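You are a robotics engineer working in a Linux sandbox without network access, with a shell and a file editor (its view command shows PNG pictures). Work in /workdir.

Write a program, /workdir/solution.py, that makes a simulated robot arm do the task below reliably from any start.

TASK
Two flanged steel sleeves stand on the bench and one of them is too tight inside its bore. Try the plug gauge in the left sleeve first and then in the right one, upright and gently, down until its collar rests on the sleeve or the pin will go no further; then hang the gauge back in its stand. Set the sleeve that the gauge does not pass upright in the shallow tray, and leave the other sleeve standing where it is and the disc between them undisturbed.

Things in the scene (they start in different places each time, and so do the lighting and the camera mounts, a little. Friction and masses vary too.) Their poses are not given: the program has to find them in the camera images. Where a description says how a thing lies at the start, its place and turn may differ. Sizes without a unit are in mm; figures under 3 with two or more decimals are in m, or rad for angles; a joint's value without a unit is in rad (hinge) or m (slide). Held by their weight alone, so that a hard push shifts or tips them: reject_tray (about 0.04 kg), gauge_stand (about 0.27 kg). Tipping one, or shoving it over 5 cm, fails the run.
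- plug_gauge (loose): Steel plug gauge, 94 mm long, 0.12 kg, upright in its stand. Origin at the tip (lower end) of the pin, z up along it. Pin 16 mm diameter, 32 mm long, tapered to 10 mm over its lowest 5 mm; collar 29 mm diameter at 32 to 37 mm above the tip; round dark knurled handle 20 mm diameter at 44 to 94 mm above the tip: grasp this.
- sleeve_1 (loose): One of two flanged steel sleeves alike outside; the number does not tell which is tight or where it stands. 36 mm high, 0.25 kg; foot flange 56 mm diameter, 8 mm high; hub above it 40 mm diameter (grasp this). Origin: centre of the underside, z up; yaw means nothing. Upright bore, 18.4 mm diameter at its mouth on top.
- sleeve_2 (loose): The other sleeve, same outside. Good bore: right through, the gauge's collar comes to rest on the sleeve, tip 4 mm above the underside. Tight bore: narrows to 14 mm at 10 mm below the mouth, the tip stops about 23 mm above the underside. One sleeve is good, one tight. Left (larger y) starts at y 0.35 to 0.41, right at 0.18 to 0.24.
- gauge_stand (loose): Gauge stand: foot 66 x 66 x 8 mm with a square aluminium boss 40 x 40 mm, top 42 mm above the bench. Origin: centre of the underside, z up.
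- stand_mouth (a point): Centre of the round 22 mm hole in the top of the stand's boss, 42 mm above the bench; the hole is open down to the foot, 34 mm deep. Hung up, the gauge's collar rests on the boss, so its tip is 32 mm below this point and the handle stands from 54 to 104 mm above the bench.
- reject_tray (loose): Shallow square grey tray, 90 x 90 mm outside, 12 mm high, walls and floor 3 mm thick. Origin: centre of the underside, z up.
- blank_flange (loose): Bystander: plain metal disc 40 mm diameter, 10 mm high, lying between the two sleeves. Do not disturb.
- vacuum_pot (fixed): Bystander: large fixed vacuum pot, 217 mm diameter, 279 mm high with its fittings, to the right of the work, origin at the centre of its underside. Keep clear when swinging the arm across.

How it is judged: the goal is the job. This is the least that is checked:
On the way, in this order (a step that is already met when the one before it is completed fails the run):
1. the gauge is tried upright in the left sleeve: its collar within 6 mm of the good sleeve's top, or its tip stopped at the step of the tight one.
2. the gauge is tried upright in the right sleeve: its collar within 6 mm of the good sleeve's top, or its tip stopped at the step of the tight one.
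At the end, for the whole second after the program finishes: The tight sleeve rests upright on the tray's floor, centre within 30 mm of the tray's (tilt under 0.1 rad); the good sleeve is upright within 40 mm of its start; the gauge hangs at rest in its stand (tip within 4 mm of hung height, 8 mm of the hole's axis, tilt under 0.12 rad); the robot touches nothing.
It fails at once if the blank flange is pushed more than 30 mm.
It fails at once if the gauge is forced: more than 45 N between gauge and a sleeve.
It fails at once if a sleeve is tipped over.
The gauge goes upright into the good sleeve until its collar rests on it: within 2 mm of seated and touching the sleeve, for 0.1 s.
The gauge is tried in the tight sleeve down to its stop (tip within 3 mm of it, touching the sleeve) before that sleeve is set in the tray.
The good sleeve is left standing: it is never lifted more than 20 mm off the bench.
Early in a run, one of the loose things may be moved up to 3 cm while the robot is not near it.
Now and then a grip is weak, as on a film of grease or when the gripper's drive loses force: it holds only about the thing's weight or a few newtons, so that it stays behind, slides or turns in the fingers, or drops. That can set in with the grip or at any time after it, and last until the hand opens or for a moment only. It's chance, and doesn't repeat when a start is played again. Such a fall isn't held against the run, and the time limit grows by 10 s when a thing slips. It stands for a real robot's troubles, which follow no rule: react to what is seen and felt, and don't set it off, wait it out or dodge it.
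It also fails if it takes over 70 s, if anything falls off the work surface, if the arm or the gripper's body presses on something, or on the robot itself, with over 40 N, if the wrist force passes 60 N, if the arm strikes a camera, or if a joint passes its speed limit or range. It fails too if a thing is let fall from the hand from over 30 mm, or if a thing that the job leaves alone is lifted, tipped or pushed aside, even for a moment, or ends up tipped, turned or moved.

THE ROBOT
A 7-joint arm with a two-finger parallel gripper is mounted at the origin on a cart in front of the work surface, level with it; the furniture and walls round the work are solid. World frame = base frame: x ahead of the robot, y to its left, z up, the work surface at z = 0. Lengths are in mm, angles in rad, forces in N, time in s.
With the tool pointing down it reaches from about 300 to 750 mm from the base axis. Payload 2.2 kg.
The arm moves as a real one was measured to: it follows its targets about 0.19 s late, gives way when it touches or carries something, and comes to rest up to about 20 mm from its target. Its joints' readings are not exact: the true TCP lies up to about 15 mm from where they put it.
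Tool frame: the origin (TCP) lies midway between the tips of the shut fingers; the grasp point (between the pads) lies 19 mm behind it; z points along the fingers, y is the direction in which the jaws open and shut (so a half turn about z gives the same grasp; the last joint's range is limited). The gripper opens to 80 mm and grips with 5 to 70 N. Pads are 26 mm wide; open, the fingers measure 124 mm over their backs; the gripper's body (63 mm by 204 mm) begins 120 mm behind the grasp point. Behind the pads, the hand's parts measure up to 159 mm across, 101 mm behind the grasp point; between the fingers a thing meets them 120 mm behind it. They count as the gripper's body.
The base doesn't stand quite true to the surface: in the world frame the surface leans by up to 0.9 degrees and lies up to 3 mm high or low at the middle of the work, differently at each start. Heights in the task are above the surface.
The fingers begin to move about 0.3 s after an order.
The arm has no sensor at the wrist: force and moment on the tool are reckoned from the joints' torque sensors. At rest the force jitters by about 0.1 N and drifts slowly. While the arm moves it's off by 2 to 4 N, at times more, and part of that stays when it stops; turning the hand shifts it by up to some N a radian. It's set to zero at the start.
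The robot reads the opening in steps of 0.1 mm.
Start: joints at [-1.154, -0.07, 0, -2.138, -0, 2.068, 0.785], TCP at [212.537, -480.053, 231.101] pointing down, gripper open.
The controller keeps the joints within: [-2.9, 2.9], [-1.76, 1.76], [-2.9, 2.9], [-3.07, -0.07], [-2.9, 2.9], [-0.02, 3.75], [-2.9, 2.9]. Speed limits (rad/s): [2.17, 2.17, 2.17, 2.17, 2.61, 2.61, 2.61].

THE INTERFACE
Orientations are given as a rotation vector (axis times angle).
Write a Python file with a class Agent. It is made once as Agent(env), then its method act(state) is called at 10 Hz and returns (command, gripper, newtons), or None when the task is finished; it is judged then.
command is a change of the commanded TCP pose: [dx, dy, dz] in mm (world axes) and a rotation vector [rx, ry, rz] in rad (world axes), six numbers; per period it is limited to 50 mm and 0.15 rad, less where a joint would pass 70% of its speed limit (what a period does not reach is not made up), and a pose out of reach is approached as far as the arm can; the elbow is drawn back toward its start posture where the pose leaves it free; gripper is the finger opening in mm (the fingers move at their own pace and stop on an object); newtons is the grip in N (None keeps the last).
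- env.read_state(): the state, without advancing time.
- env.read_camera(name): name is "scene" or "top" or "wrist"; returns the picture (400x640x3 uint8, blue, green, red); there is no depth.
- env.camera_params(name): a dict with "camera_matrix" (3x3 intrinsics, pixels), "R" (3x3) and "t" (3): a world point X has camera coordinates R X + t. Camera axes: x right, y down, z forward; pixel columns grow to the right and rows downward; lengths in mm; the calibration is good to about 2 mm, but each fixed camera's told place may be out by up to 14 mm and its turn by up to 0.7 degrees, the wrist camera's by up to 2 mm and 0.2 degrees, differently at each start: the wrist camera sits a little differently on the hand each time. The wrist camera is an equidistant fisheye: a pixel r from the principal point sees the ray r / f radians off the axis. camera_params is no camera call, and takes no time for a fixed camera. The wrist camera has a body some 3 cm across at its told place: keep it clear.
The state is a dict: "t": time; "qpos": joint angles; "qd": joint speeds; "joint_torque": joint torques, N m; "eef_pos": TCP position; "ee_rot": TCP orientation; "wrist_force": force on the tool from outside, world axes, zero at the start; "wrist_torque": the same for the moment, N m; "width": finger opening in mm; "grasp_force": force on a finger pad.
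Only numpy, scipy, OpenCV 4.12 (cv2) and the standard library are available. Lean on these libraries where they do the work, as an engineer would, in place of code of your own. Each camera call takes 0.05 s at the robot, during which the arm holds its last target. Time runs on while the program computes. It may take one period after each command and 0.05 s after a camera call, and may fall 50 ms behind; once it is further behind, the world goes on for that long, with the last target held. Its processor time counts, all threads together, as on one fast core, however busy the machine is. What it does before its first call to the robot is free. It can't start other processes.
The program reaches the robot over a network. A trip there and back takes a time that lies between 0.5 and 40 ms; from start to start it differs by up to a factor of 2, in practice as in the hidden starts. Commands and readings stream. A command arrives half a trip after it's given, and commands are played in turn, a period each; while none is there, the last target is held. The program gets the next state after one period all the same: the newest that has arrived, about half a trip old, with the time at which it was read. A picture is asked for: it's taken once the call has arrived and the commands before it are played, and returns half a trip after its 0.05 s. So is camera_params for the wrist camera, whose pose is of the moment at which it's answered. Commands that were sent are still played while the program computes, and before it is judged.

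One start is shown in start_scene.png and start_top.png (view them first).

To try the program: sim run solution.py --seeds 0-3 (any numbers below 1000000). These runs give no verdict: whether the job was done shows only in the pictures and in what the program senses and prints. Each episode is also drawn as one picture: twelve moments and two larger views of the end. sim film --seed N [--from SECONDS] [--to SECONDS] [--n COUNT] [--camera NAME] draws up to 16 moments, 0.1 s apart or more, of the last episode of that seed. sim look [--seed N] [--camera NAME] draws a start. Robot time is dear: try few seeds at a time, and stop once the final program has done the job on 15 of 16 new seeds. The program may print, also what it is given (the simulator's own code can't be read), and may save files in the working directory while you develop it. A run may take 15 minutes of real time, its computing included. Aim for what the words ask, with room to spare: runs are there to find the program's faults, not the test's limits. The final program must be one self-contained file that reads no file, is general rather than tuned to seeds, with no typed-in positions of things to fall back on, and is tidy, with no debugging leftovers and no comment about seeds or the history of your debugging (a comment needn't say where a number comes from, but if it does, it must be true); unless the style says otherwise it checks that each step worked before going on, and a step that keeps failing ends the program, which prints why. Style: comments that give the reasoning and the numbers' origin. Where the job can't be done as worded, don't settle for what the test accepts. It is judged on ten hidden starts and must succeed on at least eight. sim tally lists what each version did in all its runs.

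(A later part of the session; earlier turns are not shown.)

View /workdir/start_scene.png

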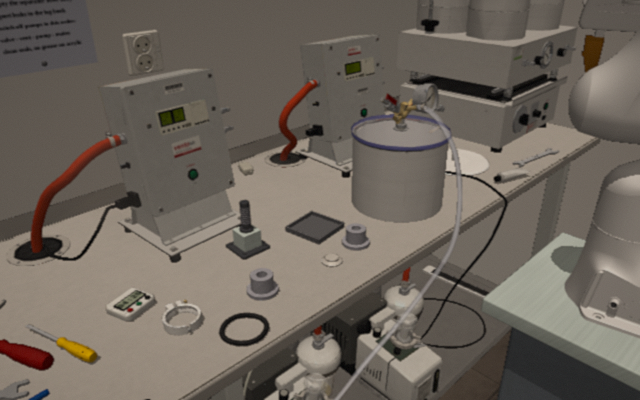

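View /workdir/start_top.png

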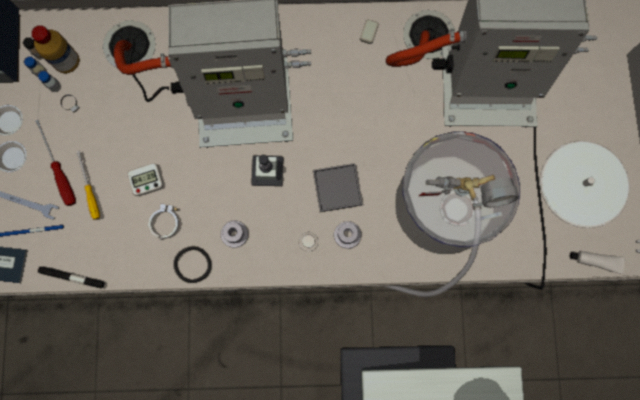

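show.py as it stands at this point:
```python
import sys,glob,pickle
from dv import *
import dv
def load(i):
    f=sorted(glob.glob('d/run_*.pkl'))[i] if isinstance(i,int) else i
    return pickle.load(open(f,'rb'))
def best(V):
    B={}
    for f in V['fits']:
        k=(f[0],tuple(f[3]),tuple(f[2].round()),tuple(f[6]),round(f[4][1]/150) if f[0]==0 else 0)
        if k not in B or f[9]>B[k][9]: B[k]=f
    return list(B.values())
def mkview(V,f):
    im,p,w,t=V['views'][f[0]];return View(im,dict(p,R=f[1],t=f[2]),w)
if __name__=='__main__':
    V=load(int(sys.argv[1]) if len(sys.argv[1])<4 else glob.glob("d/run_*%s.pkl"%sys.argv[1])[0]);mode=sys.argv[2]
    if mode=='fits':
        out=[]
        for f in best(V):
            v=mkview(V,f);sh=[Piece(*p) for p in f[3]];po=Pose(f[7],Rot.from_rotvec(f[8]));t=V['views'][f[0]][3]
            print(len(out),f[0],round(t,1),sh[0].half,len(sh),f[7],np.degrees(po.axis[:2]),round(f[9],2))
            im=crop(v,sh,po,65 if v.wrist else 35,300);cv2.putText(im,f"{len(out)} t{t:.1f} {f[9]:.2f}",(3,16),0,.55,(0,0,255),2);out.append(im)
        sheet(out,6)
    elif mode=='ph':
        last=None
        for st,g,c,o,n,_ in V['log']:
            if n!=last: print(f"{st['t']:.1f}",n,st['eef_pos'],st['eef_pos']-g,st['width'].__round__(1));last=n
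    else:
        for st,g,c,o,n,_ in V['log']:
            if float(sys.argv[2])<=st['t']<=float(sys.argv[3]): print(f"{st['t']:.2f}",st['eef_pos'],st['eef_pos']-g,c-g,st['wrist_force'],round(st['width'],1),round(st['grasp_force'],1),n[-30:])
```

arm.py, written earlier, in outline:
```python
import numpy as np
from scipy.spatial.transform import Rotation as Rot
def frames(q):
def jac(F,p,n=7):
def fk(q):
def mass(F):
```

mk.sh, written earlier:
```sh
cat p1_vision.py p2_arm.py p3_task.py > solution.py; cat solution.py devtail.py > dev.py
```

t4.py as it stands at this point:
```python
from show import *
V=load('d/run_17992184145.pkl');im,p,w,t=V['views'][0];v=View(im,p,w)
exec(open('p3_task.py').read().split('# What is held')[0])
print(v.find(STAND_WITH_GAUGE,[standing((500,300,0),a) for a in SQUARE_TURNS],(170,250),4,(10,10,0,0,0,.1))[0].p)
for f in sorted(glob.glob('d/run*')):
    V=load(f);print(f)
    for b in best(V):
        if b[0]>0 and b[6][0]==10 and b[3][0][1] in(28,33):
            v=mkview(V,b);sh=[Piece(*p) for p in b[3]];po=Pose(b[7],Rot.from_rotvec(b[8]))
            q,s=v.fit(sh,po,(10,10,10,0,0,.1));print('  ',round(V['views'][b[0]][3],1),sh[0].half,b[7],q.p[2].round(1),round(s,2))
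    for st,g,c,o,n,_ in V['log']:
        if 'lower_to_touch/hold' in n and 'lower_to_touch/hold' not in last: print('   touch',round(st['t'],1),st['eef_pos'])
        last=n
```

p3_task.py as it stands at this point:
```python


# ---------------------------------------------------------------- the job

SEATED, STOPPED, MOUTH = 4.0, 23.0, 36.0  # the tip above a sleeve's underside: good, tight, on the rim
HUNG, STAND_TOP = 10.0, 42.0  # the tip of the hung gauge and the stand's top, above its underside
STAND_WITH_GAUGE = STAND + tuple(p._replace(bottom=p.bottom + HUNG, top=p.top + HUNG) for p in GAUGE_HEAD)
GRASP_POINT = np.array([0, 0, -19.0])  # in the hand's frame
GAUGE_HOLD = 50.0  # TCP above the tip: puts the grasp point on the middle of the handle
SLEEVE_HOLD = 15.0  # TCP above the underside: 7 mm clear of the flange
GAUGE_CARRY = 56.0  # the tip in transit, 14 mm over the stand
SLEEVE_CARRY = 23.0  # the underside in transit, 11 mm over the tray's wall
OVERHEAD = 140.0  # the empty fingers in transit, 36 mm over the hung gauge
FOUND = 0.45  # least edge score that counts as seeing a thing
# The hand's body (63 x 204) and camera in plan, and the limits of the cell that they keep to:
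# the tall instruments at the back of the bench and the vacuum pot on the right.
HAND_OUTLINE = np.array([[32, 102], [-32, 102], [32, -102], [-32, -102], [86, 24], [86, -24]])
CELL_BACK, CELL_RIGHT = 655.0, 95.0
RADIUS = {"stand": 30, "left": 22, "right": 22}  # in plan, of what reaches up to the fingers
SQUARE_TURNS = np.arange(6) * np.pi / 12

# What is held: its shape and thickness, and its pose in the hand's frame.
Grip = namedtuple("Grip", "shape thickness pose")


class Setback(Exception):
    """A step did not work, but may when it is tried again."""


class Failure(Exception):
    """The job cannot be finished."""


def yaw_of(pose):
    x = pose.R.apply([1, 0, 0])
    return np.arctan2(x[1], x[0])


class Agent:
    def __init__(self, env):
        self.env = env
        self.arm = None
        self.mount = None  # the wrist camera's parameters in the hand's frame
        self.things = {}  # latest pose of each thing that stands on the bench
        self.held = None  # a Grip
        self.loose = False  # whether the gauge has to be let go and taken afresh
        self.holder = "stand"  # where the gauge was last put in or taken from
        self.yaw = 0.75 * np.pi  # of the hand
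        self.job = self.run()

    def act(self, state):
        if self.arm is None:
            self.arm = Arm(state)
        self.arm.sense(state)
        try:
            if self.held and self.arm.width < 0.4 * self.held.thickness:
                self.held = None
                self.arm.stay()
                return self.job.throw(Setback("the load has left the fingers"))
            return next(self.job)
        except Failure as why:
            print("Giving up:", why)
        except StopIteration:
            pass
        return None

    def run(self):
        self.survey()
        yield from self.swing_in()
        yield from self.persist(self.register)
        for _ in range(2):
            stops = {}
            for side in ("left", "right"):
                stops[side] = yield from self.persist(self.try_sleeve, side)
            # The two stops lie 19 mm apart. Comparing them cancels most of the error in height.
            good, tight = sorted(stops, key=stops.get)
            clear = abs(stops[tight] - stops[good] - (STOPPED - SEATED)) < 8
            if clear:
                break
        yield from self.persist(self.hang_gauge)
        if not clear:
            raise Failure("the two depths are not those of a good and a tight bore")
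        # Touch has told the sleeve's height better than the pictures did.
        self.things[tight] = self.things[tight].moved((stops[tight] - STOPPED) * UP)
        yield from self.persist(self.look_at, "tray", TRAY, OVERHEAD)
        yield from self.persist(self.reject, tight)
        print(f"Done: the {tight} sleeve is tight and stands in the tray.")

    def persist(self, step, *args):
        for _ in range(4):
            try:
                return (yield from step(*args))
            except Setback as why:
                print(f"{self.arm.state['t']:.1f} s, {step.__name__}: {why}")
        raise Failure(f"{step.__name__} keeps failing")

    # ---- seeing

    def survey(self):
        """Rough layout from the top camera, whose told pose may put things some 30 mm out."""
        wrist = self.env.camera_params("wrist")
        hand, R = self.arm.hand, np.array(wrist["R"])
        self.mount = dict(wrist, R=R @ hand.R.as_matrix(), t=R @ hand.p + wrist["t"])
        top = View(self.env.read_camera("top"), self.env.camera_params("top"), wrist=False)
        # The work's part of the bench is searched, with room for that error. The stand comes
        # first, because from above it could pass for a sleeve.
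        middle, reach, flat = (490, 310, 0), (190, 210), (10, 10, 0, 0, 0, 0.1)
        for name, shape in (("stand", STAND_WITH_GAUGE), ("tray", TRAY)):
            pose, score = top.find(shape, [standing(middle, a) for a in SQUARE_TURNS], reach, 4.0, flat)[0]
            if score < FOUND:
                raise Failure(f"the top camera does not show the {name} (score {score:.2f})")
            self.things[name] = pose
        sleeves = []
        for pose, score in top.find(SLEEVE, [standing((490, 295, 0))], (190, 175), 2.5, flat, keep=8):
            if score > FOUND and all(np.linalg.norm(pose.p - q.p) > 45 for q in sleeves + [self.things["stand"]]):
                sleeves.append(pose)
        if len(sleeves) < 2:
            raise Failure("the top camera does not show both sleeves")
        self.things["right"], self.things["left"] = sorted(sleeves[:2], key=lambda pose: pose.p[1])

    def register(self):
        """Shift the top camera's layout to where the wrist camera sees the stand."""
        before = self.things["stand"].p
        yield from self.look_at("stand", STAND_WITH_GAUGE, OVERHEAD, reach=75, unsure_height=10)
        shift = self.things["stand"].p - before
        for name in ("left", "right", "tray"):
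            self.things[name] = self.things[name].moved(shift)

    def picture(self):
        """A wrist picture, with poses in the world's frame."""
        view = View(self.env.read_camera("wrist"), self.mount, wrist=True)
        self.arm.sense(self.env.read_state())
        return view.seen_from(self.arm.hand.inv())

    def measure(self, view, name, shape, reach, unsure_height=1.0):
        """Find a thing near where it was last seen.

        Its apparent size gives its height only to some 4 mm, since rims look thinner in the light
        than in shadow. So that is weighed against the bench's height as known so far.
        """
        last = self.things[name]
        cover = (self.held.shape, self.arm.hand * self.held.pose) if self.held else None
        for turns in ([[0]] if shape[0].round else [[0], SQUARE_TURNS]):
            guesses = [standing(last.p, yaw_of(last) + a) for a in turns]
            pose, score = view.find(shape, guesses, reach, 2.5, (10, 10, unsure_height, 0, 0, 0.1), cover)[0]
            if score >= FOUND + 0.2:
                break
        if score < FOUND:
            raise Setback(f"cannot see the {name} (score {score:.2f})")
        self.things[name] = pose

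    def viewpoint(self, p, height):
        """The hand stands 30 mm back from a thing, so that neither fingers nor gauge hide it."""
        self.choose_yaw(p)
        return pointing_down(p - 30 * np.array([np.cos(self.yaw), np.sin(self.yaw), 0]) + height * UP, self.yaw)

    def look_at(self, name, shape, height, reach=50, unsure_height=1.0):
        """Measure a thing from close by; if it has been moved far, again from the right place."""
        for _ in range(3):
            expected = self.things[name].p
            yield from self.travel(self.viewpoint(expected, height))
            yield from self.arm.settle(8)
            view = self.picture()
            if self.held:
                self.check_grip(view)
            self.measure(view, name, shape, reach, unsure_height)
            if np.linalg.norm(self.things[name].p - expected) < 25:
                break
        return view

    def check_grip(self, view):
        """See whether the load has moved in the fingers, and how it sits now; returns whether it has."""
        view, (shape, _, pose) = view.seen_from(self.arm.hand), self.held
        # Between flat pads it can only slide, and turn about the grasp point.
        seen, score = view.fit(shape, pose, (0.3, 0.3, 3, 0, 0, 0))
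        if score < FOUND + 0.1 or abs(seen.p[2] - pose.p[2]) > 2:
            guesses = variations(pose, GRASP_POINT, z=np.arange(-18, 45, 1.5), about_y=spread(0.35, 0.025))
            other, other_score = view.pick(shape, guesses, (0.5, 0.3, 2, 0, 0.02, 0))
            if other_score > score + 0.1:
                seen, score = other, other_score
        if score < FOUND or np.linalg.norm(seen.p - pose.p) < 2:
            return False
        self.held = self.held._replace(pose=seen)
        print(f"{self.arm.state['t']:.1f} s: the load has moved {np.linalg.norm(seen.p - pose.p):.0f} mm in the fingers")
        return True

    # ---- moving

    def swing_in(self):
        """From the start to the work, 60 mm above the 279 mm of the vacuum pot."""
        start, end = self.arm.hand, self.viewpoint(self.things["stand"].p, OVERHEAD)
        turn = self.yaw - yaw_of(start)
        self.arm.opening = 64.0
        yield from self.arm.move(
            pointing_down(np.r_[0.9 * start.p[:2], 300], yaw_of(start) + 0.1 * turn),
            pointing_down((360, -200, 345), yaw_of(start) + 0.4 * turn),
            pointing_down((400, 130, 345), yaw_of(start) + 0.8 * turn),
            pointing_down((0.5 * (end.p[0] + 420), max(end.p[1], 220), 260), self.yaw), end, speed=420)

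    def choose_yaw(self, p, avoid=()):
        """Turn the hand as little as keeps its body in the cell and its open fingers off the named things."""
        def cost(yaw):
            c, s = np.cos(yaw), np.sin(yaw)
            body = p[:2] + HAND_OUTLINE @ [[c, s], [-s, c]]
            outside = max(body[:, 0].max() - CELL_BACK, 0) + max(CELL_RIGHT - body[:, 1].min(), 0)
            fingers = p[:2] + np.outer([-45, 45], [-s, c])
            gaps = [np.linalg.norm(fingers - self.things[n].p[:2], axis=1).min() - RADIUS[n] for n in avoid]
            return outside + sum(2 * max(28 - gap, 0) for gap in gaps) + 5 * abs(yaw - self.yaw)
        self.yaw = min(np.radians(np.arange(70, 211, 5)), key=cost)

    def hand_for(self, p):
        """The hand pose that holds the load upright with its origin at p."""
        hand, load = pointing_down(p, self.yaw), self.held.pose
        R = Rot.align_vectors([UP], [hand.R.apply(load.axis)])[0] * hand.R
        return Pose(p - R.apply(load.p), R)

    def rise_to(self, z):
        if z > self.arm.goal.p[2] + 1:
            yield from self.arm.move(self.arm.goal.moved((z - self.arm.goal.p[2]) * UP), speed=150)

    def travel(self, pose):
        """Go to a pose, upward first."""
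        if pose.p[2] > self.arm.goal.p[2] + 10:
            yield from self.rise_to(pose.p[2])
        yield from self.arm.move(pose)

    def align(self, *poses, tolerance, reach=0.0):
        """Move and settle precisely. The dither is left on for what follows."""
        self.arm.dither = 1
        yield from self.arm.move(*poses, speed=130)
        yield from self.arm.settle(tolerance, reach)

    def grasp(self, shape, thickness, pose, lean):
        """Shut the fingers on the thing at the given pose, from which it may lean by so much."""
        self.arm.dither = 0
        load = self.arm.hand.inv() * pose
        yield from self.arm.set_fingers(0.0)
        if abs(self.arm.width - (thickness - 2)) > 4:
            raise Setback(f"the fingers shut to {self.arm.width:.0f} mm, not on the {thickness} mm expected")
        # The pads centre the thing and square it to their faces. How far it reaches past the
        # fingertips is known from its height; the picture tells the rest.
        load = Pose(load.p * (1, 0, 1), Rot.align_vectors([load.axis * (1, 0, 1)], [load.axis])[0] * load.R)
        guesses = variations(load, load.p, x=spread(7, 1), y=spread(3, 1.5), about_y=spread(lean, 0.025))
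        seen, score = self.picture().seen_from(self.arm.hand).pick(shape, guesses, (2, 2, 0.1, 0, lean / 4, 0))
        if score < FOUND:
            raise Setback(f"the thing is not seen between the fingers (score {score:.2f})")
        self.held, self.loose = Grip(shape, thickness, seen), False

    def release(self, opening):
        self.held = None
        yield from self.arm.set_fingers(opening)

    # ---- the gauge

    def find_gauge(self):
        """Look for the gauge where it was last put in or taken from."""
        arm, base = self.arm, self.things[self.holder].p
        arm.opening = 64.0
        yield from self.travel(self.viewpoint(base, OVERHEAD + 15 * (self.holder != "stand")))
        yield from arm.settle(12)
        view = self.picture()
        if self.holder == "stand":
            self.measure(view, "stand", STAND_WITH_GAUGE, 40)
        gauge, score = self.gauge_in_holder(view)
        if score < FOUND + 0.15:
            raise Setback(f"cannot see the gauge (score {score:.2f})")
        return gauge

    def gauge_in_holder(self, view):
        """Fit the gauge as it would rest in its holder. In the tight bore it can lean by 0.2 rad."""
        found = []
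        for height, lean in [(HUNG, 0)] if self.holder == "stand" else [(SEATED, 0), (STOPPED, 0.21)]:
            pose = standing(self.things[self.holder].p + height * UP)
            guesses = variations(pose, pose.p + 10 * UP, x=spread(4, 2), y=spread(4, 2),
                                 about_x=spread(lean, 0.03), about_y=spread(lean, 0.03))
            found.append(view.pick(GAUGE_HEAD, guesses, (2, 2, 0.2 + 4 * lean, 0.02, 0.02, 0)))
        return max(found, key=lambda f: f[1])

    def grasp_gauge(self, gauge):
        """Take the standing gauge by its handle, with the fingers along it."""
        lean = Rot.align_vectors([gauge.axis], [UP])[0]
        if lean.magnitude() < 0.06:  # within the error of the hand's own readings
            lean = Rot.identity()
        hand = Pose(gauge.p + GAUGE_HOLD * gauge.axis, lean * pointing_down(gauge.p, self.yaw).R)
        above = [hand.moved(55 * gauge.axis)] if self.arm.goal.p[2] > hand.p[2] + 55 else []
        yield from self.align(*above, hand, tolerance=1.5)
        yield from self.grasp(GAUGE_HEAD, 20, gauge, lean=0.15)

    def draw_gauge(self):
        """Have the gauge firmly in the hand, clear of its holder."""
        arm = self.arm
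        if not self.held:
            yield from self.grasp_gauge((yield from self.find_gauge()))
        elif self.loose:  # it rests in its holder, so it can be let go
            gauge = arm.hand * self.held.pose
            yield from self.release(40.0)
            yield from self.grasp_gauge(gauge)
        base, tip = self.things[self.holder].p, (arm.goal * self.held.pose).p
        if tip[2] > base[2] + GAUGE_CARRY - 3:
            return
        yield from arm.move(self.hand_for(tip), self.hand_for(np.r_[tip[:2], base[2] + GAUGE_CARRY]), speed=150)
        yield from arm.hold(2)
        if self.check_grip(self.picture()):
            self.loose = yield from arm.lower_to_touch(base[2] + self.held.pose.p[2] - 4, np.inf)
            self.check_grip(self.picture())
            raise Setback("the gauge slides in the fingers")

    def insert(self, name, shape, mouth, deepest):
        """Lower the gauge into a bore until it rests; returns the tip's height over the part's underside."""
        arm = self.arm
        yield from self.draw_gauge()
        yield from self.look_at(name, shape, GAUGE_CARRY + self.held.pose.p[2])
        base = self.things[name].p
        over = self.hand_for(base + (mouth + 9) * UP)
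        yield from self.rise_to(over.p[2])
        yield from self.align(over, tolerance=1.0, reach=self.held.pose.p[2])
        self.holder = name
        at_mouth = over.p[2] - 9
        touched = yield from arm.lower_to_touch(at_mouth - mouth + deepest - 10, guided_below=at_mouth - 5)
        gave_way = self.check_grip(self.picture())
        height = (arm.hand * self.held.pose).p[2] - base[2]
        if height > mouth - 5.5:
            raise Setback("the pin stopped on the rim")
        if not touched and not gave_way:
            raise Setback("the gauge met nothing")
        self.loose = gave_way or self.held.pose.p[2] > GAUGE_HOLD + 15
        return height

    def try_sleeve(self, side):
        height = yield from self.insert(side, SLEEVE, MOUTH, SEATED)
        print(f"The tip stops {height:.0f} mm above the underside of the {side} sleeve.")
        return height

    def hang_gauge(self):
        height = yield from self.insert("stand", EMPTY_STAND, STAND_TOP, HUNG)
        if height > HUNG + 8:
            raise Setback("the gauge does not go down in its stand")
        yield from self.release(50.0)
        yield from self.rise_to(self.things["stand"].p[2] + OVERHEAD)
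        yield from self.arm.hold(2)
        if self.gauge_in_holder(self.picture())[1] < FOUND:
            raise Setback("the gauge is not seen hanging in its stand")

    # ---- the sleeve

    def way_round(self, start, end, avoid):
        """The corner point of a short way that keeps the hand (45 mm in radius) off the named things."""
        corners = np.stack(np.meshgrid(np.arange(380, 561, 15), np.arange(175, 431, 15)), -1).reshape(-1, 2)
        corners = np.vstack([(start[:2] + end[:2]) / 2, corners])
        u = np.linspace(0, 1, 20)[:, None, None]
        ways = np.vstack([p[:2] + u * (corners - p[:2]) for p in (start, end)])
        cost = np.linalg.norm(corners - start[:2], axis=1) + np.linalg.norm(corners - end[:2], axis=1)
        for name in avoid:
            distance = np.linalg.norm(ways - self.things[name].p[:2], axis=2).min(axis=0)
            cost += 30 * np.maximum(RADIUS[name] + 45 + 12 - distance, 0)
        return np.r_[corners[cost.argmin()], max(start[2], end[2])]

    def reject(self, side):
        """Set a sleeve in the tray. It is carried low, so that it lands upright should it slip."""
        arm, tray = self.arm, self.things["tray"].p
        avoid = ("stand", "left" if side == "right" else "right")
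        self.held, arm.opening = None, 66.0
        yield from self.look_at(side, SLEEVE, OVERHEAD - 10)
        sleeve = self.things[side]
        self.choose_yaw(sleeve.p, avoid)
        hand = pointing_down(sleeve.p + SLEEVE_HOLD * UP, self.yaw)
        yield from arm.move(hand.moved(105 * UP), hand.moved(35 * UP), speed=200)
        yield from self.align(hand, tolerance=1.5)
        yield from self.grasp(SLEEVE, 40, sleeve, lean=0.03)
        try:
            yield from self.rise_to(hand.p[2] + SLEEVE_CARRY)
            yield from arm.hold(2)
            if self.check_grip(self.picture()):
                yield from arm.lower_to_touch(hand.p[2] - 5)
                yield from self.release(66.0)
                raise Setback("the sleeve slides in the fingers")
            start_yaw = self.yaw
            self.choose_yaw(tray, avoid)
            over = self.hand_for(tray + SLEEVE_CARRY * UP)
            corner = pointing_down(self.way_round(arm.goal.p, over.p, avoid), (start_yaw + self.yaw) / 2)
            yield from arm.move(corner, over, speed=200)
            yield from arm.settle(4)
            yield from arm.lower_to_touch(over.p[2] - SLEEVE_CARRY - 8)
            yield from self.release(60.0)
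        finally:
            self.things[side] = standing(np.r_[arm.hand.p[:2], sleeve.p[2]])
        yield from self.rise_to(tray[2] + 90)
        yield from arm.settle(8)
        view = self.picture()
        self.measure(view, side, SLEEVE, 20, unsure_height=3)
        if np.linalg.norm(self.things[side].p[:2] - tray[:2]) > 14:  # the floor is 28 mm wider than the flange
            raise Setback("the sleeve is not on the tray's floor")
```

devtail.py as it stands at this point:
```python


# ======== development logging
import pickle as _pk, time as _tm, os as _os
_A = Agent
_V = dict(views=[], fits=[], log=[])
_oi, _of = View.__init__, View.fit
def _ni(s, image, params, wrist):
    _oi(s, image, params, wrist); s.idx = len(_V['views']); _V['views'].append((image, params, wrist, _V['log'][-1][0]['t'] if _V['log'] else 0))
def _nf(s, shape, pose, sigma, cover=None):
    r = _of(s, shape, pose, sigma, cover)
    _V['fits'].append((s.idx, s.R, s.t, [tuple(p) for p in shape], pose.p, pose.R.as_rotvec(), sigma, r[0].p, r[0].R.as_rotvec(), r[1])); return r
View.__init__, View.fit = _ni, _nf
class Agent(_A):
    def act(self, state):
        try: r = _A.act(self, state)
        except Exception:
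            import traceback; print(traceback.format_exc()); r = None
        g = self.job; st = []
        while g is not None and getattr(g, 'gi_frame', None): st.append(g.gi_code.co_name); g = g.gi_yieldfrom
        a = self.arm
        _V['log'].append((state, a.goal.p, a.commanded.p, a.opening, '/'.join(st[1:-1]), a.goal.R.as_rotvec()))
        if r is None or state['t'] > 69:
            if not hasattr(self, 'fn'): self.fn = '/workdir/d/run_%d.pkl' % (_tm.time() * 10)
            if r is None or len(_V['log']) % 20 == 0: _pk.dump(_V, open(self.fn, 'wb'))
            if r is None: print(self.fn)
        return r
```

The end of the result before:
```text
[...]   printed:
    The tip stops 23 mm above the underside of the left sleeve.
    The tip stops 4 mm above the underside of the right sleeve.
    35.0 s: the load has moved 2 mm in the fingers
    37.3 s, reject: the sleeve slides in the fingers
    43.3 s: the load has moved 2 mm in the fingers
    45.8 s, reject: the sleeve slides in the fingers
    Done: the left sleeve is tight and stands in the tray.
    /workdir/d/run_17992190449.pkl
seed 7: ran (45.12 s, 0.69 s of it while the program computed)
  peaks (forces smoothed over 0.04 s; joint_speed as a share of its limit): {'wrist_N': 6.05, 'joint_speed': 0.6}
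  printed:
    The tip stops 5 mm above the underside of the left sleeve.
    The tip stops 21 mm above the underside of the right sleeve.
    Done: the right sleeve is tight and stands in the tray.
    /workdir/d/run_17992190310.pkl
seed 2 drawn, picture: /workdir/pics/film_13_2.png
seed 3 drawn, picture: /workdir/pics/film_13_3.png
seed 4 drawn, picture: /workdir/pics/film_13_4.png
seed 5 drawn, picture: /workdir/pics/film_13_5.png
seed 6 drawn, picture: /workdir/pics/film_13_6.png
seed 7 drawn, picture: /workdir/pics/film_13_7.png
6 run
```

```bash
cd /workdir; python3 show.py 89778 fits | tail -18; cp m.png m2.png; python3 show.py 89778 35 37.5 | cut -c1-125;  python3 show.py 89778 43.8 46.5| cut -c1-125; python3 show.py 90449 fits | tail -16; python3 show.py 90449 33.5 35.5| cut -c1-125
```

View /workdir/m.png

```text
17 10 21.5 14.5 3 [ 0.4 -1.7 48.7] [2.2 0. ] 0.8
18 11 23.3 14.5 3 [ 0.4 -1.8 48.9] [2.2 0. ] 0.67
19 11 23.3 33 3 [555.7 234.3  -1.8] [0. 0.] 0.91
20 12 27.3 14.5 3 [ 0.4 -1.8 48.8] [2.2 0. ] 0.81
21 13 29.4 14.5 3 [557.5 232.7   8.2] [-1.6  1. ] 0.76
22 14 31.0 45 2 [514.9 427.4  -2.1] [0. 0.] 0.8
23 15 32.8 28 3 [361.  227.5  -7.6] [0. 0.] 0.62
24 16 36.0 28 3 [ 2.8 -1.6 15.4] [-0.3 -0. ] 0.69
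25 17 36.8 28 3 [ 3.3 -1.5 13. ] [-0.3 -0. ] 0.75
26 17 36.8 28 3 [ 3.9 -1.6 12. ] [-0.8 -0. ] 0.77
27 18 41.4 28 3 [358.7 225.7  -7.7] [0. 0.] 0.63
28 19 44.5 28 3 [ 2.6 -1.8 15.4] [-0.2 -0. ] 0.68
29 20 45.3 28 3 [ 2.5 -1.9 12.1] [-0.2 -0. ] 0.25
30 20 45.3 28 3 [ 3.1 -1.9 34.9] [-0.1  0. ] 0.75
31 21 47.4 28 3 [352.1 218.5  -7.5] [0. 0.] 0.64
32 22 50.5 28 3 [ 3.6 -1.4 15.2] [-1.4 -0. ] 0.71
33 23 51.2 28 3 [ 3.9 -1.3 13.8] [-1.4 -0. ] 0.74
34 24 56.8 28 3 [516.7 425.9  -0.2] [0. 0.] 0.74
35.00 [359.6 225.7   6.6] [-1.4 -1.8 -0.8] [ 4.3 -3.8  8.8] [-1.  -3.  -1.6] 66.0 0.0 rsist/reject/align/settle/hold
35.10 [361.9 227.3   7.7] [ 1.  -0.2  0.3] [-3.2  5.9 -1.9] [-1.5 -2.9 -1.7] 66.0 0.0 rsist/reject/align/settle/hold
35.20 [362.5 227.7   7.9] [1.5 0.2 0.6] [ 2.  -5.1  8.3] [-1.4 -3.1 -1.5] 66.0 0.0 rsist/reject/align/settle/hold
35.30 [362.2 227.7   7.8] [1.3 0.2 0.4] [0.8 0.7 3.4] [-1.5 -3.1 -1.4] 66.0 0.0 /reject/grasp/set_fingers/hold
35.40 [362.  227.5   7.7] [1.  0.1 0.4] [0.8 1.4 3. ] [-1.6 -3.1 -1.3] 66.0 0.0 /reject/grasp/set_fingers/hold
35.50 [362.  227.5   7.8] [1.  0.  0.4] [0.3 1.1 3. ] [-1.5 -3.2 -1.1] 66.0 0.0 /reject/grasp/set_fingers/hold
35.60 [362.  227.5   7.8] [1.  0.  0.4] [0.4 1.1 3. ] [-1.6 -3.  -1.2] 66.0 0.0 /reject/grasp/set_fingers/hold
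35.70 [362.  227.5   7.8] [1.  0.  0.4] [0.1 1.2 3. ] [-1.4 -3.1 -1.1] 60.6 0.0 /reject/grasp/set_fingers/hold
35.80 [362.  227.5   7.8] [1.  0.  0.4] [-0.2  1.2  2.8] [-1.4 -3.1 -1.1] 51.1 0.0 /reject/grasp/set_fingers/hold
35.90 [362.  227.5   7.8] [1.  0.1 0.4] [0.1 1.3 3. ] [-1.2 -2.8 -0.8] 41.2 0.1 /reject/grasp/set_fingers/hold
36.00 [361.9 227.5   7.7] [0.9 0.  0.4] [-0.2  1.1  2.8] [-1.3 -2.9 -0.6] 37.1 40.0 /reject/grasp/set_fingers/hold
36.10 [361.9 227.5   7.7] [ 0.9  0.  -2. ] [-6.6 -1.9  7. ] [-1.4 -3.1 -0.6] 37.1 40.0 persist/reject/rise_to/move
36.27 [361.9 227.5   7.7] [ 0.9 -0.  -7.7] [-8.3 -2.2  6.8] [-1.3 -3.1 -0.6] 37.1 40.0 persist/reject/rise_to/move
36.37 [361.8 227.4   7.8] [  0.9  -0.  -14.5] [-8.1 -2.   7. ] [-1.2 -2.5 -2.3] 37.1 39.9 persist/reject/rise_to/move
36.47 [360.  226.3   8.2] [ -1.   -1.2 -19.8] [-6.  -0.7  9. ] [-1.6 -2.6 -4.3] 37.1 39.9 persist/reject/rise_to/move
36.57 [358.4 225.3  10.6] [ -2.6  -2.2 -19.8] [-3.7  0.1 11.1] [-1.3 -2.7 -4.9] 37.1 39.9 persist/reject/rise_to/move
36.67 [358.6 225.5  15.9] [ -2.4  -2.  -14.4] [0.2 1.8 8.4] [-1.4 -2.9 -4.4] 37.1 39.9 persist/reject/hold
36.77 [359.9 226.2  23. ] [-1.1 -1.3 -7.4] [-0.7  1.4  7.3] [-1.4 -3.3 -4.5] 37.1 39.9 persist/reject/hold
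36.87 [362.4 227.7  28.9] [1.5 0.2 0.9] [ 1.8  2.4 -0.6] [-1.8 -2.9 -4. ] 37.1 39.9 persist/reject/lower_to_touch
37.08 [363.3 228.2  30.8] [2.4 0.8 5.2] [ 2.4  3.  -0.6] [-1.4 -3.  -4. ] 37.1 39.9 persist/reject/lower_to_touch
37.17 [362.2 227.5  29.9] [1.2 0.  6.7] [ 4.1  4.1 -0.5] [-0.9 -2.6 -3.7] 37.1 39.9 persist/reject/lower_to_touch
37.27 [360.3 226.4  27.4] [-0.6 -1.1  6.7] [ 5.5  4.9 -0.5] [-1.4 -2.9 -3. ] 37.1 39.9 persist/reject/lower_to_touch
37.38 [359.1 225.7  24.5] [-1.8 -1.8  6.1] [ 6.3  5.4 -0.5] [-1.3 -2.9 -2.8] 37.1 39.9 persist/reject/lower_to_touch
37.48 [359.4 226.   21.6] [-1.5 -1.4  5.7] [ 6.1  5.2 -0.5] [-0.6 -3.1 -3.1] 37.1 39.9 persist/reject/lower_to_touch
43.83 [360.  226.3   7.7] [1.3 0.6 0.4] [0.7 1.5 3.6] [-2.8 -3.5 -1.6] 66.0 0.0 /reject/grasp/set_fingers/hold
43.93 [359.8 226.2   7.7] [1.  0.5 0.4] [0.8 1.6 3.2] [-2.6 -3.3 -1.4] 66.0 0.0 /reject/grasp/set_fingers/hold
44.03 [359.8 226.2   7.7] [1.1 0.5 0.4] [0.3 1.4 3.2] [-2.4 -3.1 -1. ] 66.0 0.0 /reject/grasp/set_fingers/hold
44.13 [359.8 226.2   7.7] [1.1 0.5 0.4] [0.2 1.2 3.1] [-2.8 -3.2 -1.5] 66.0 0.0 /reject/grasp/set_fingers/hold
44.23 [359.8 226.2   7.7] [1.1 0.5 0.4] [-0.   1.2  3. ] [-2.7 -3.1 -1.2] 60.6 0.0 /reject/grasp/set_fingers/hold
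44.33 [359.8 226.2   7.7] [1.1 0.5 0.4] [-0.2  1.2  2.9] [-2.5 -3.1 -1.2] 51.1 0.0 /reject/grasp/set_fingers/hold
44.43 [359.8 226.2   7.7] [1.1 0.5 0.4] [0.1 1.3 2.9] [-1.9 -2.2 -1. ] 41.2 0.3 /reject/grasp/set_fingers/hold
44.53 [359.7 226.2   7.7] [1.  0.5 0.4] [-0.4  1.   3. ] [-2.6 -2.8 -1.5] 37.0 40.0 /reject/grasp/set_fingers/hold
44.63 [359.7 226.2   7.7] [ 1.   0.5 -2. ] [-6.5 -2.4  6.9] [-2.5 -3.3 -1.1] 37.1 19.3 persist/reject/rise_to/move
44.79 [359.7 226.2   7.7] [ 1.   0.5 -7.7] [-8.1 -2.7  6.8] [-2.8 -3.4 -1.1] 37.7 12.7 persist/reject/rise_to/move
44.89 [359.6 226.1   7.8] [  0.9   0.4 -14.4] [-8.  -2.6  6.8] [-2.4 -2.9 -2.3] 37.7 12.7 persist/reject/rise_to/move
44.99 [358.8 225.5   9.1] [  0.   -0.2 -18.8] [-7.1 -2.   7.7] [-2.6 -3.  -2.8] 37.7 12.7 persist/reject/rise_to/move
45.09 [358.1 225.1  12.8] [ -0.6  -0.6 -17.5] [-5.3 -1.4  8.9] [-2.9 -3.1 -3.2] 37.5 12.7 persist/reject/rise_to/move
45.19 [358.1 225.   18.7] [ -0.6  -0.7 -11.5] [-0.1  1.6  5.9] [-2.  -3.4 -3.5] 37.0 12.7 persist/reject/hold
45.29 [358.3 225.1  25.3] [-0.4 -0.6 -5. ] [0.1 1.9 4.7] [-2.2 -3.  -3.1] 35.9 12.7 persist/reject/hold
45.39 [360.2 226.2  30.3] [1.5 0.5 2.4] [ 0.2  1.9 -1.4] [-1.8 -1.8 -1.9] 33.4 12.9 persist/reject/lower_to_touch
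45.61 [362.1 227.4  33.5] [ 0.   0.  -2.1] [-2.8  0.3  8.1] [-2.  -1.8 -2. ] 1.3 0.3 ct/look_at/travel/rise_to/move
45.71 [361.4 226.9  32.9] [-0.8 -0.5 -8.3] [-1.4  1.7  8.8] [-2.  -1.8 -0.1] 0.5 1.2 ct/look_at/travel/rise_to/move
45.81 [360.9 226.7  33.3] [ -1.2  -0.7 -16.3] [-0.7  2.6  8.3] [-1.9 -1.5 -1.5] 0.5 0.5 ct/look_at/travel/rise_to/move
45.91 [360.2 226.2  36.1] [ -2.   -1.3 -24.1] [-1.1  2.4  7.6] [-1.7 -1.6 -2.3] 0.5 0.0 ct/look_at/travel/rise_to/move
46.01 [361.9 227.2  41.5] [ -0.2  -0.2 -30.4] [-2.7  1.7  7.9] [-1.7 -2.8 -2.7] 6.0 0.0 ct/look_at/travel/rise_to/move
46.11 [363.8 228.3  48.8] [  1.6   0.9 -35.1] [-3.7  1.3  8.7] [-2.2 -3.1 -3. ] 15.4 0.0 ct/look_at/travel/rise_to/move
46.21 [363.9 228.4  58. ] [  1.8   1.  -37.6] [-3.3  1.3  9.3] [-1.6 -3.  -2.6] 25.2 0.0 ct/look_at/travel/rise_to/move
46.31 [362.9 227.7  69.4] [  0.8   0.3 -36.7] [-2.7  1.7  9. ] [-1.7 -2.8 -2.3] 35.2 0.0 ct/look_at/travel/rise_to/move
46.41 [362.4 227.3  82.7] [  0.2  -0.2 -31.9] [-2.7  1.6  8.1] [-0.8 -2.8 -1.9] 45.2 0.0 ct/look_at/travel/rise_to/move
20 11 21.9 33 3 [560.6 350.7   2.2] [0. 0.] 0.97
21 12 25.3 14.5 3 [ 0.7 -1.2 48.6] [1.3 0. ] 0.89
22 13 27.5 14.5 3 [562.3 347.9  12.2] [-0.8  1.1] 0.86
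23 14 29.1 45 2 [570.1 174.5   2. ] [0. 0.] 0.91
24 15 31.0 28 3 [458.2 388.8   1.4] [0. 0.] 0.8
25 16 34.1 28 3 [ 3.  -1.3 15.4] [0.9 0. ] 0.89
26 17 34.8 28 3 [ 3.2 -1.2 13.2] [0.9 0. ] 0.9
27 17 34.8 28 3 [ 4.6 -1.3 11.3] [-0.3  0. ] 0.91
28 18 39.3 28 3 [457.4 387.9   1.5] [0. 0.] 0.79
29 19 42.4 28 3 [ 2.3 -1.2 15.2] [ 0.9 -0. ] 0.88
30 20 43.2 28 3 [ 2.6 -0.9 12.8] [ 0.9 -0. ] 0.9
31 20 43.2 28 3 [ 3.8 -1.2 11.2] [-0.2  0. ] 0.91
32 21 47.8 28 3 [455.7 386.    1.8] [0. 0.] 0.78
33 22 50.9 28 3 [ 2.9 -1.9 15.1] [-1.2  0. ] 0.88
34 23 51.7 28 3 [ 3.1 -1.9 14.1] [-1.2 -0. ] 0.88
35 24 58.2 28 3 [571.3 173.5   1.8] [0. 0.] 0.85
33.56 [458.1 389.7  16.7] [-0.1  0.9  0.4] [ 1.1 -0.9  4.8] [-1.9 -7.4  0.3] 66.0 0.0 /reject/grasp/set_fingers/hold
33.66 [458.3 389.4  16.7] [0.1 0.6 0.3] [ 0.6 -0.2  4.8] [-2.2 -7.3  0.4] 66.0 0.0 /reject/grasp/set_fingers/hold
33.76 [458.7 388.9  16.7] [0.5 0.1 0.3] [0.  0.3 4.7] [-2.2 -7.3  0.5] 60.6 0.0 /reject/grasp/set_fingers/hold
33.86 [459.  388.6  16.7] [ 0.8 -0.2  0.3] [-0.3  0.3  4.6] [-2.1 -7.5  1. ] 51.1 0.0 /reject/grasp/set_fingers/hold
33.96 [458.9 388.7  16.7] [ 0.7 -0.1  0.4] [-0.2  0.2  4.7] [-2.  -7.3  1.6] 41.2 0.1 /reject/grasp/set_fingers/hold
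34.06 [458.7 388.8  16.7] [ 0.6 -0.   0.3] [-0.1  0.1  4.8] [-2.1 -7.5  2.2] 37.0 40.0 /reject/grasp/set_fingers/hold
34.16 [458.7 388.8  16.6] [ 0.5 -0.  -2.1] [-5.7 -3.2  8.8] [-1.9 -7.5  2. ] 37.0 40.0 persist/reject/rise_to/move
34.33 [458.7 388.8  16.6] [ 0.5 -0.  -7.8] [-7.2 -2.6  8.7] [-2.  -7.5  2.2] 37.0 40.0 persist/reject/rise_to/move
34.42 [458.5 388.7  16.7] [  0.3  -0.1 -14.5] [-6.6 -2.4  9. ] [-1.2 -6.7  0.1] 37.0 40.0 persist/reject/rise_to/move
34.52 [456.4 387.8  17.1] [ -1.8  -1.  -19.9] [-3.8 -2.2 10.9] [-1.6 -7.3 -1.8] 37.0 40.0 persist/reject/rise_to/move
34.62 [455.  387.3  19.3] [ -3.2  -1.6 -20. ] [-2.  -2.7 13. ] [-1.9 -7.1 -2.6] 37.0 40.0 persist/reject/rise_to/move
34.73 [455.4 387.4  24.6] [ -2.7  -1.4 -14.8] [ 1.6 -0.2 10.5] [-2.8 -6.7 -2.6] 37.0 40.0 persist/reject/hold
34.83 [456.6 387.8  31.7] [-1.5 -1.  -7.7] [0.8 0.3 9.3] [-3.5 -7.5 -3.4] 37.0 40.0 persist/reject/hold
34.92 [458.6 388.9  37.6] [0.4 0.  0.7] [4.4 3.  1.9] [-3.  -7.1 -2.9] 37.0 40.0 persist/reject/lower_to_touch
35.14 [459.2 389.8  39.6] [1.  0.9 5.1] [4.6 2.9 1.9] [-3.3 -7.6 -3.7] 37.0 40.0 persist/reject/lower_to_touch
35.24 [459.  389.5  39.1] [0.9 0.7 6.9] [4.6 3.3 1.8] [-2.9 -7.2 -2.9] 37.0 40.0 persist/reject/lower_to_touch
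35.34 [458.4 388.4  36.7] [ 0.3 -0.4  6.9] [5.1 4.4 1.8] [-3.2 -6.8 -3. ] 37.0 40.0 persist/reject/lower_to_touch
35.44 [457.5 387.1  33.3] [-0.7 -1.8  6. ] [5.8 5.2 1.8] [-2.2 -6.3 -3.1] 37.0 40.0 persist/reject/lower_to_touch
```

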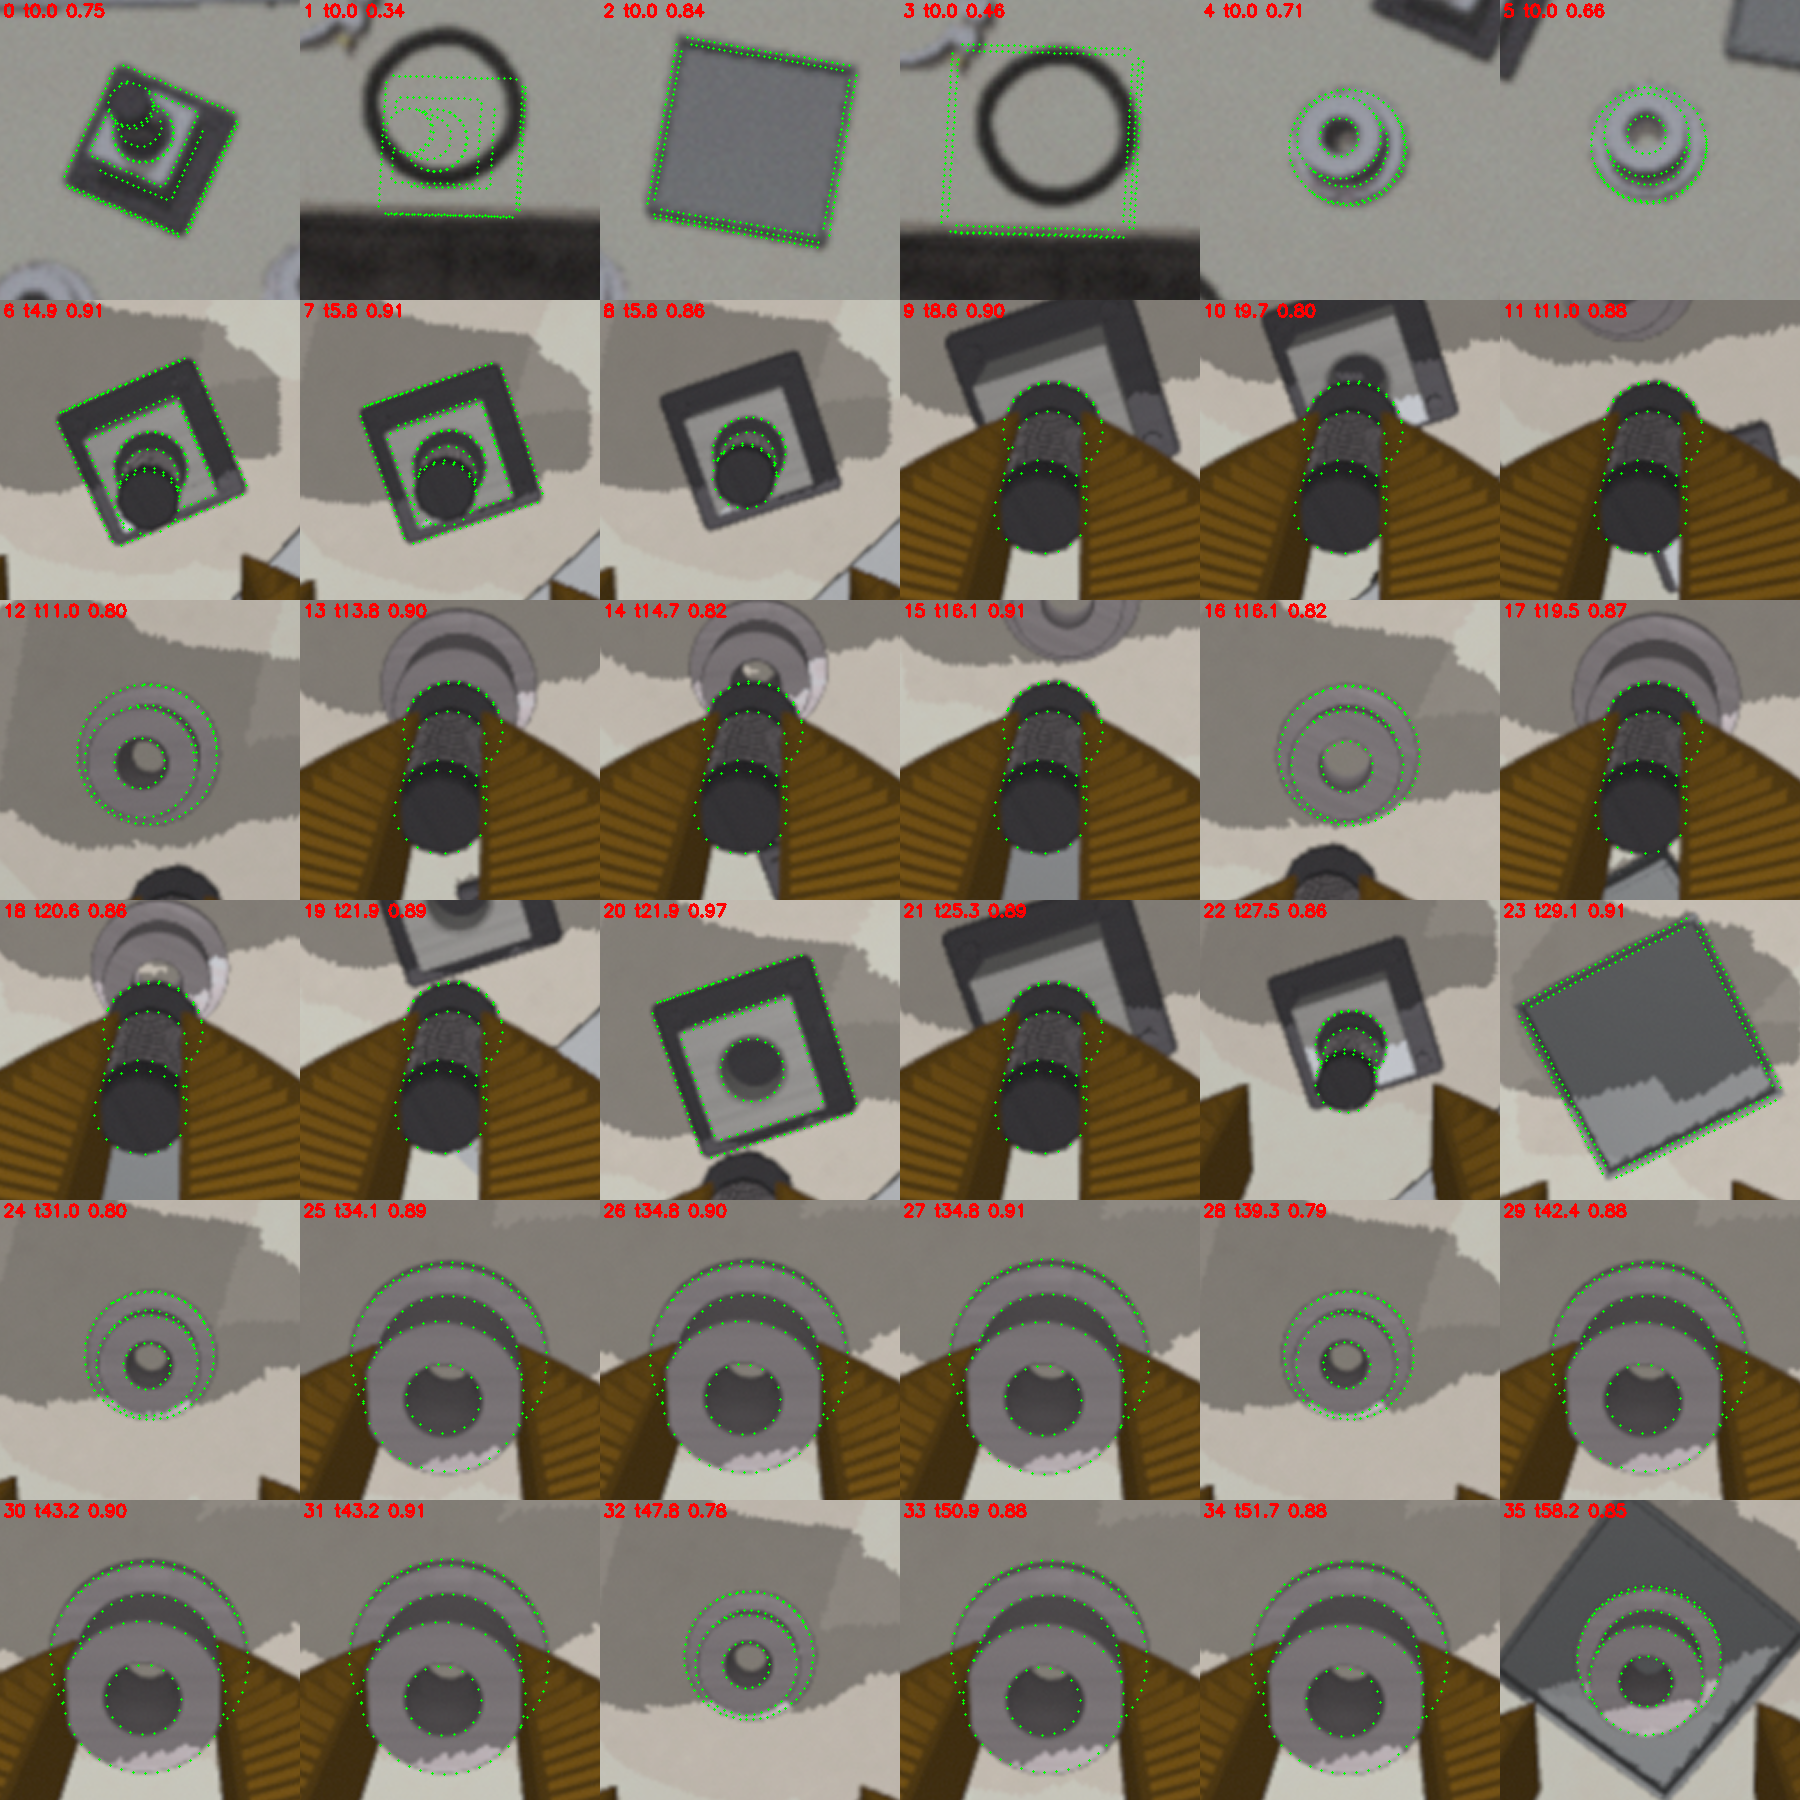

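```bash
cd /workdir; python3 - <<'E'
s=open('p3_task.py').read()
def rep(a,b):
    global s
    assert s.count(a)==1,(a,s.count(a));s=s.replace(a,b)
def between(a,b,c):
    global s
    i=s.index(a);j=s.index(b,i);s=s[:i]+c+s[j:]
rep("(0.3, 0.3, 3, 0, 0, 0)","(0.03, 0.3, 3, 0, 0, 0)")
rep("abs(seen.p[2] - pose.p[2]) > 2:","abs(seen.p[2] - pose.p[2]) > 2.5:")
rep("np.linalg.norm(seen.p - pose.p) < 2:","np.linalg.norm(seen.p - pose.p) < 2.5:")
rep("        self.loose = False  # whether the gauge has to be let go and taken afresh\n","        self.loose = False  # whether the grip is bad, so that the load has to be set down and taken afresh\n")
rep('''        self.arm.sense(state)
        try:
''','''        # Two readings in a row of too little force on the pads tell of a weak grip.
        pad_force = max(state["grasp_force"], self.arm.state["grasp_force"])
        self.loose |= self.held is not None and pad_force < 0.6 * self.arm.grip
        self.arm.sense(state)
        try:
''')
between("        if not self.held:\n            yield from self.grasp_gauge","    def insert",'''        if not self.held:
            yield from self.grasp_gauge((yield from self.find_gauge()))
        base, gauge = self.things[self.holder].p, arm.hand * self.held.pose
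        inside = gauge.p[2] - base[2] < MOUTH - RIM_MARGIN and np.linalg.norm((gauge.p - base)[:2]) < 15
        if self.loose and inside:
            yield from self.release(40.0)
            yield from self.grasp_gauge(gauge)
        tip = (arm.goal * self.held.pose).p
        yield from arm.move(self.hand_for(tip), self.hand_for(np.r_[tip[:2], base[2] + GAUGE_CARRY]), speed=150)
        yield from arm.hold(2)
        if (self.check_grip(self.picture()) or self.loose) and inside:
            self.loose = True
            yield from arm.lower_to_touch(base[2] + self.held.pose.p[2] - 4, np.inf)
            self.check_grip(self.picture())
            raise Setback("the grip on the gauge is weak")

''')
rep('''        yield from self.rise_to(over.p[2])
        yield from self.align(over, tolerance=1.0, reach=self.held.pose.p[2])
        self.holder = name
''','''        self.holder = name
        yield from self.rise_to(over.p[2])
        yield from self.align(over, tolerance=1.0, reach=self.held.pose.p[2])
''')
rep("mouth - 5.5:","mouth - RIM_MARGIN:")
rep("HUNG, STAND_TOP =","RIM_MARGIN = 5.5  # a tip less deep than this is on the rim: nearly half way to the tight stop\nHUNG, STAND_TOP =")
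rep("self.loose = gave_way or","self.loose |= gave_way or")
rep('''            if self.check_grip(self.picture()):
                yield from arm.lower_to_touch(hand.p[2] - 5)''','''            if self.check_grip(self.picture()) or self.loose:
                yield from arm.lower_to_touch(hand.p[2] - 5)''')
rep("the sleeve slides in the fingers","the grip on the sleeve is weak")
open('p3_task.py','w').write(s)
s=open('devtail.py').read()
s=s.replace("        a = self.arm\n","        a = self.arm\n        if self.held and state['grasp_force'] < 30: print('  low pad force', round(state['t'],1), round(state['grasp_force'],1), round(state['width'],1), st[-3:-1]) if getattr(self,'nl',0) < 5 else 0; self.nl = getattr(self,'nl',0)+1\n")
open('devtail.py','w').write(s)
E
sh mk.sh; sim run dev.py --seeds 8-15
```

```text
seed 8: ran (43.73 s, 0.74 s of it while the program computed)
  peaks (forces smoothed over 0.04 s; joint_speed as a share of its limit): {'wrist_N': 5.52, 'joint_speed': 0.59}
  printed:
    The tip stops 23 mm above the underside of the left sleeve.
    The tip stops 6 mm above the underside of the right sleeve.
    Done: the left sleeve is tight and stands in the tray.
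    /workdir/d/run_17992192322.pkl
seed 9: ran (42.31 s, 0.78 s of it while the program computed)
  peaks (forces smoothed over 0.04 s; joint_speed as a share of its limit): {'wrist_N': 5.55, 'joint_speed': 0.6}
  printed:
    The tip stops 4 mm above the underside of the left sleeve.
    The tip stops 22 mm above the underside of the right sleeve.
    Done: the right sleeve is tight and stands in the tray.
    /workdir/d/run_17992192332.pkl
seed 10: ran (44.03 s, 1.06 s of it while the program computed)
  peaks (forces smoothed over 0.04 s; joint_speed as a share of its limit): {'wrist_N': 5.78, 'joint_speed': 0.6}
  printed:
    The tip stops 22 mm above the underside of the left sleeve.
    The tip stops 3 mm above the underside of the right sleeve.
    Done: the left sleeve is tight and stands in the tray.
    /workdir/d/run_17992192324.pkl
seed 11: ran (44.49 s, 1.05 s of it while the program computed)
  peaks (forces smoothed over 0.04 s; joint_speed as a share of its limit): {'wrist_N': 7.22, 'joint_speed': 0.55}
  printed:
    The tip stops 20 mm above the underside of the left sleeve.
    The tip stops 3 mm above the underside of the right sleeve.
    Done: the left sleeve is tight and stands in the tray.
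    /workdir/d/run_17992192319.pkl
seed 12: ran (46.85 s, 1.28 s of it while the program computed)
  peaks (forces smoothed over 0.04 s; joint_speed as a share of its limit): {'wrist_N': 5.39, 'joint_speed': 0.61}
  printed:
    The tip stops 3 mm above the underside of the left sleeve.
    The tip stops 21 mm above the underside of the right sleeve.
    Done: the right sleeve is tight and stands in the tray.
    /workdir/d/run_17992193840.pkl
seed 13: ran (43.33 s, 0.82 s of it while the program computed)
  peaks (forces smoothed over 0.04 s; joint_speed as a share of its limit): {'wrist_N': 6.83, 'joint_speed': 0.61}
  printed:
    The tip stops 5 mm above the underside of the left sleeve.
    The tip stops 23 mm above the underside of the right sleeve.
    Done: the right sleeve is tight and stands in the tray.
    /workdir/d/run_17992193601.pkl
seed 14: ran (47.32 s, 0.95 s of it while the program computed)
  peaks (forces smoothed over 0.04 s; joint_speed as a share of its limit): {'wrist_N': 6.18, 'joint_speed': 0.57}
  printed:
    The tip stops 3 mm above the underside of the left sleeve.
    The tip stops 21 mm above the underside of the right sleeve.
    Done: the right sleeve is tight and stands in the tray.
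    /workdir/d/run_17992193675.pkl
seed 15: ran (46.03 s, 1.27 s of it while the program computed)
  peaks (forces smoothed over 0.04 s; joint_speed as a share of its limit): {'wrist_N': 6.94, 'joint_speed': 0.61}
  printed:
    The tip stops 19 mm above the underside of the left sleeve.
    The tip stops -0 mm above the underside of the right sleeve.
    Done: the left sleeve is tight and stands in the tray.
    /workdir/d/run_17992193989.pkl
seed 8 drawn, picture: /workdir/pics/film_21_8.png
seed 9 drawn, picture: /workdir/pics/film_21_9.png
seed 10 drawn, picture: /workdir/pics/film_21_10.png
seed 11 drawn, picture: /workdir/pics/film_21_11.png
seed 12 drawn, picture: /workdir/pics/film_21_12.png
seed 13 drawn, picture: /workdir/pics/film_21_13.png
seed 14 drawn, picture: /workdir/pics/film_21_14.png
seed 15 drawn, picture: /workdir/pics/film_21_15.png
8 run
```

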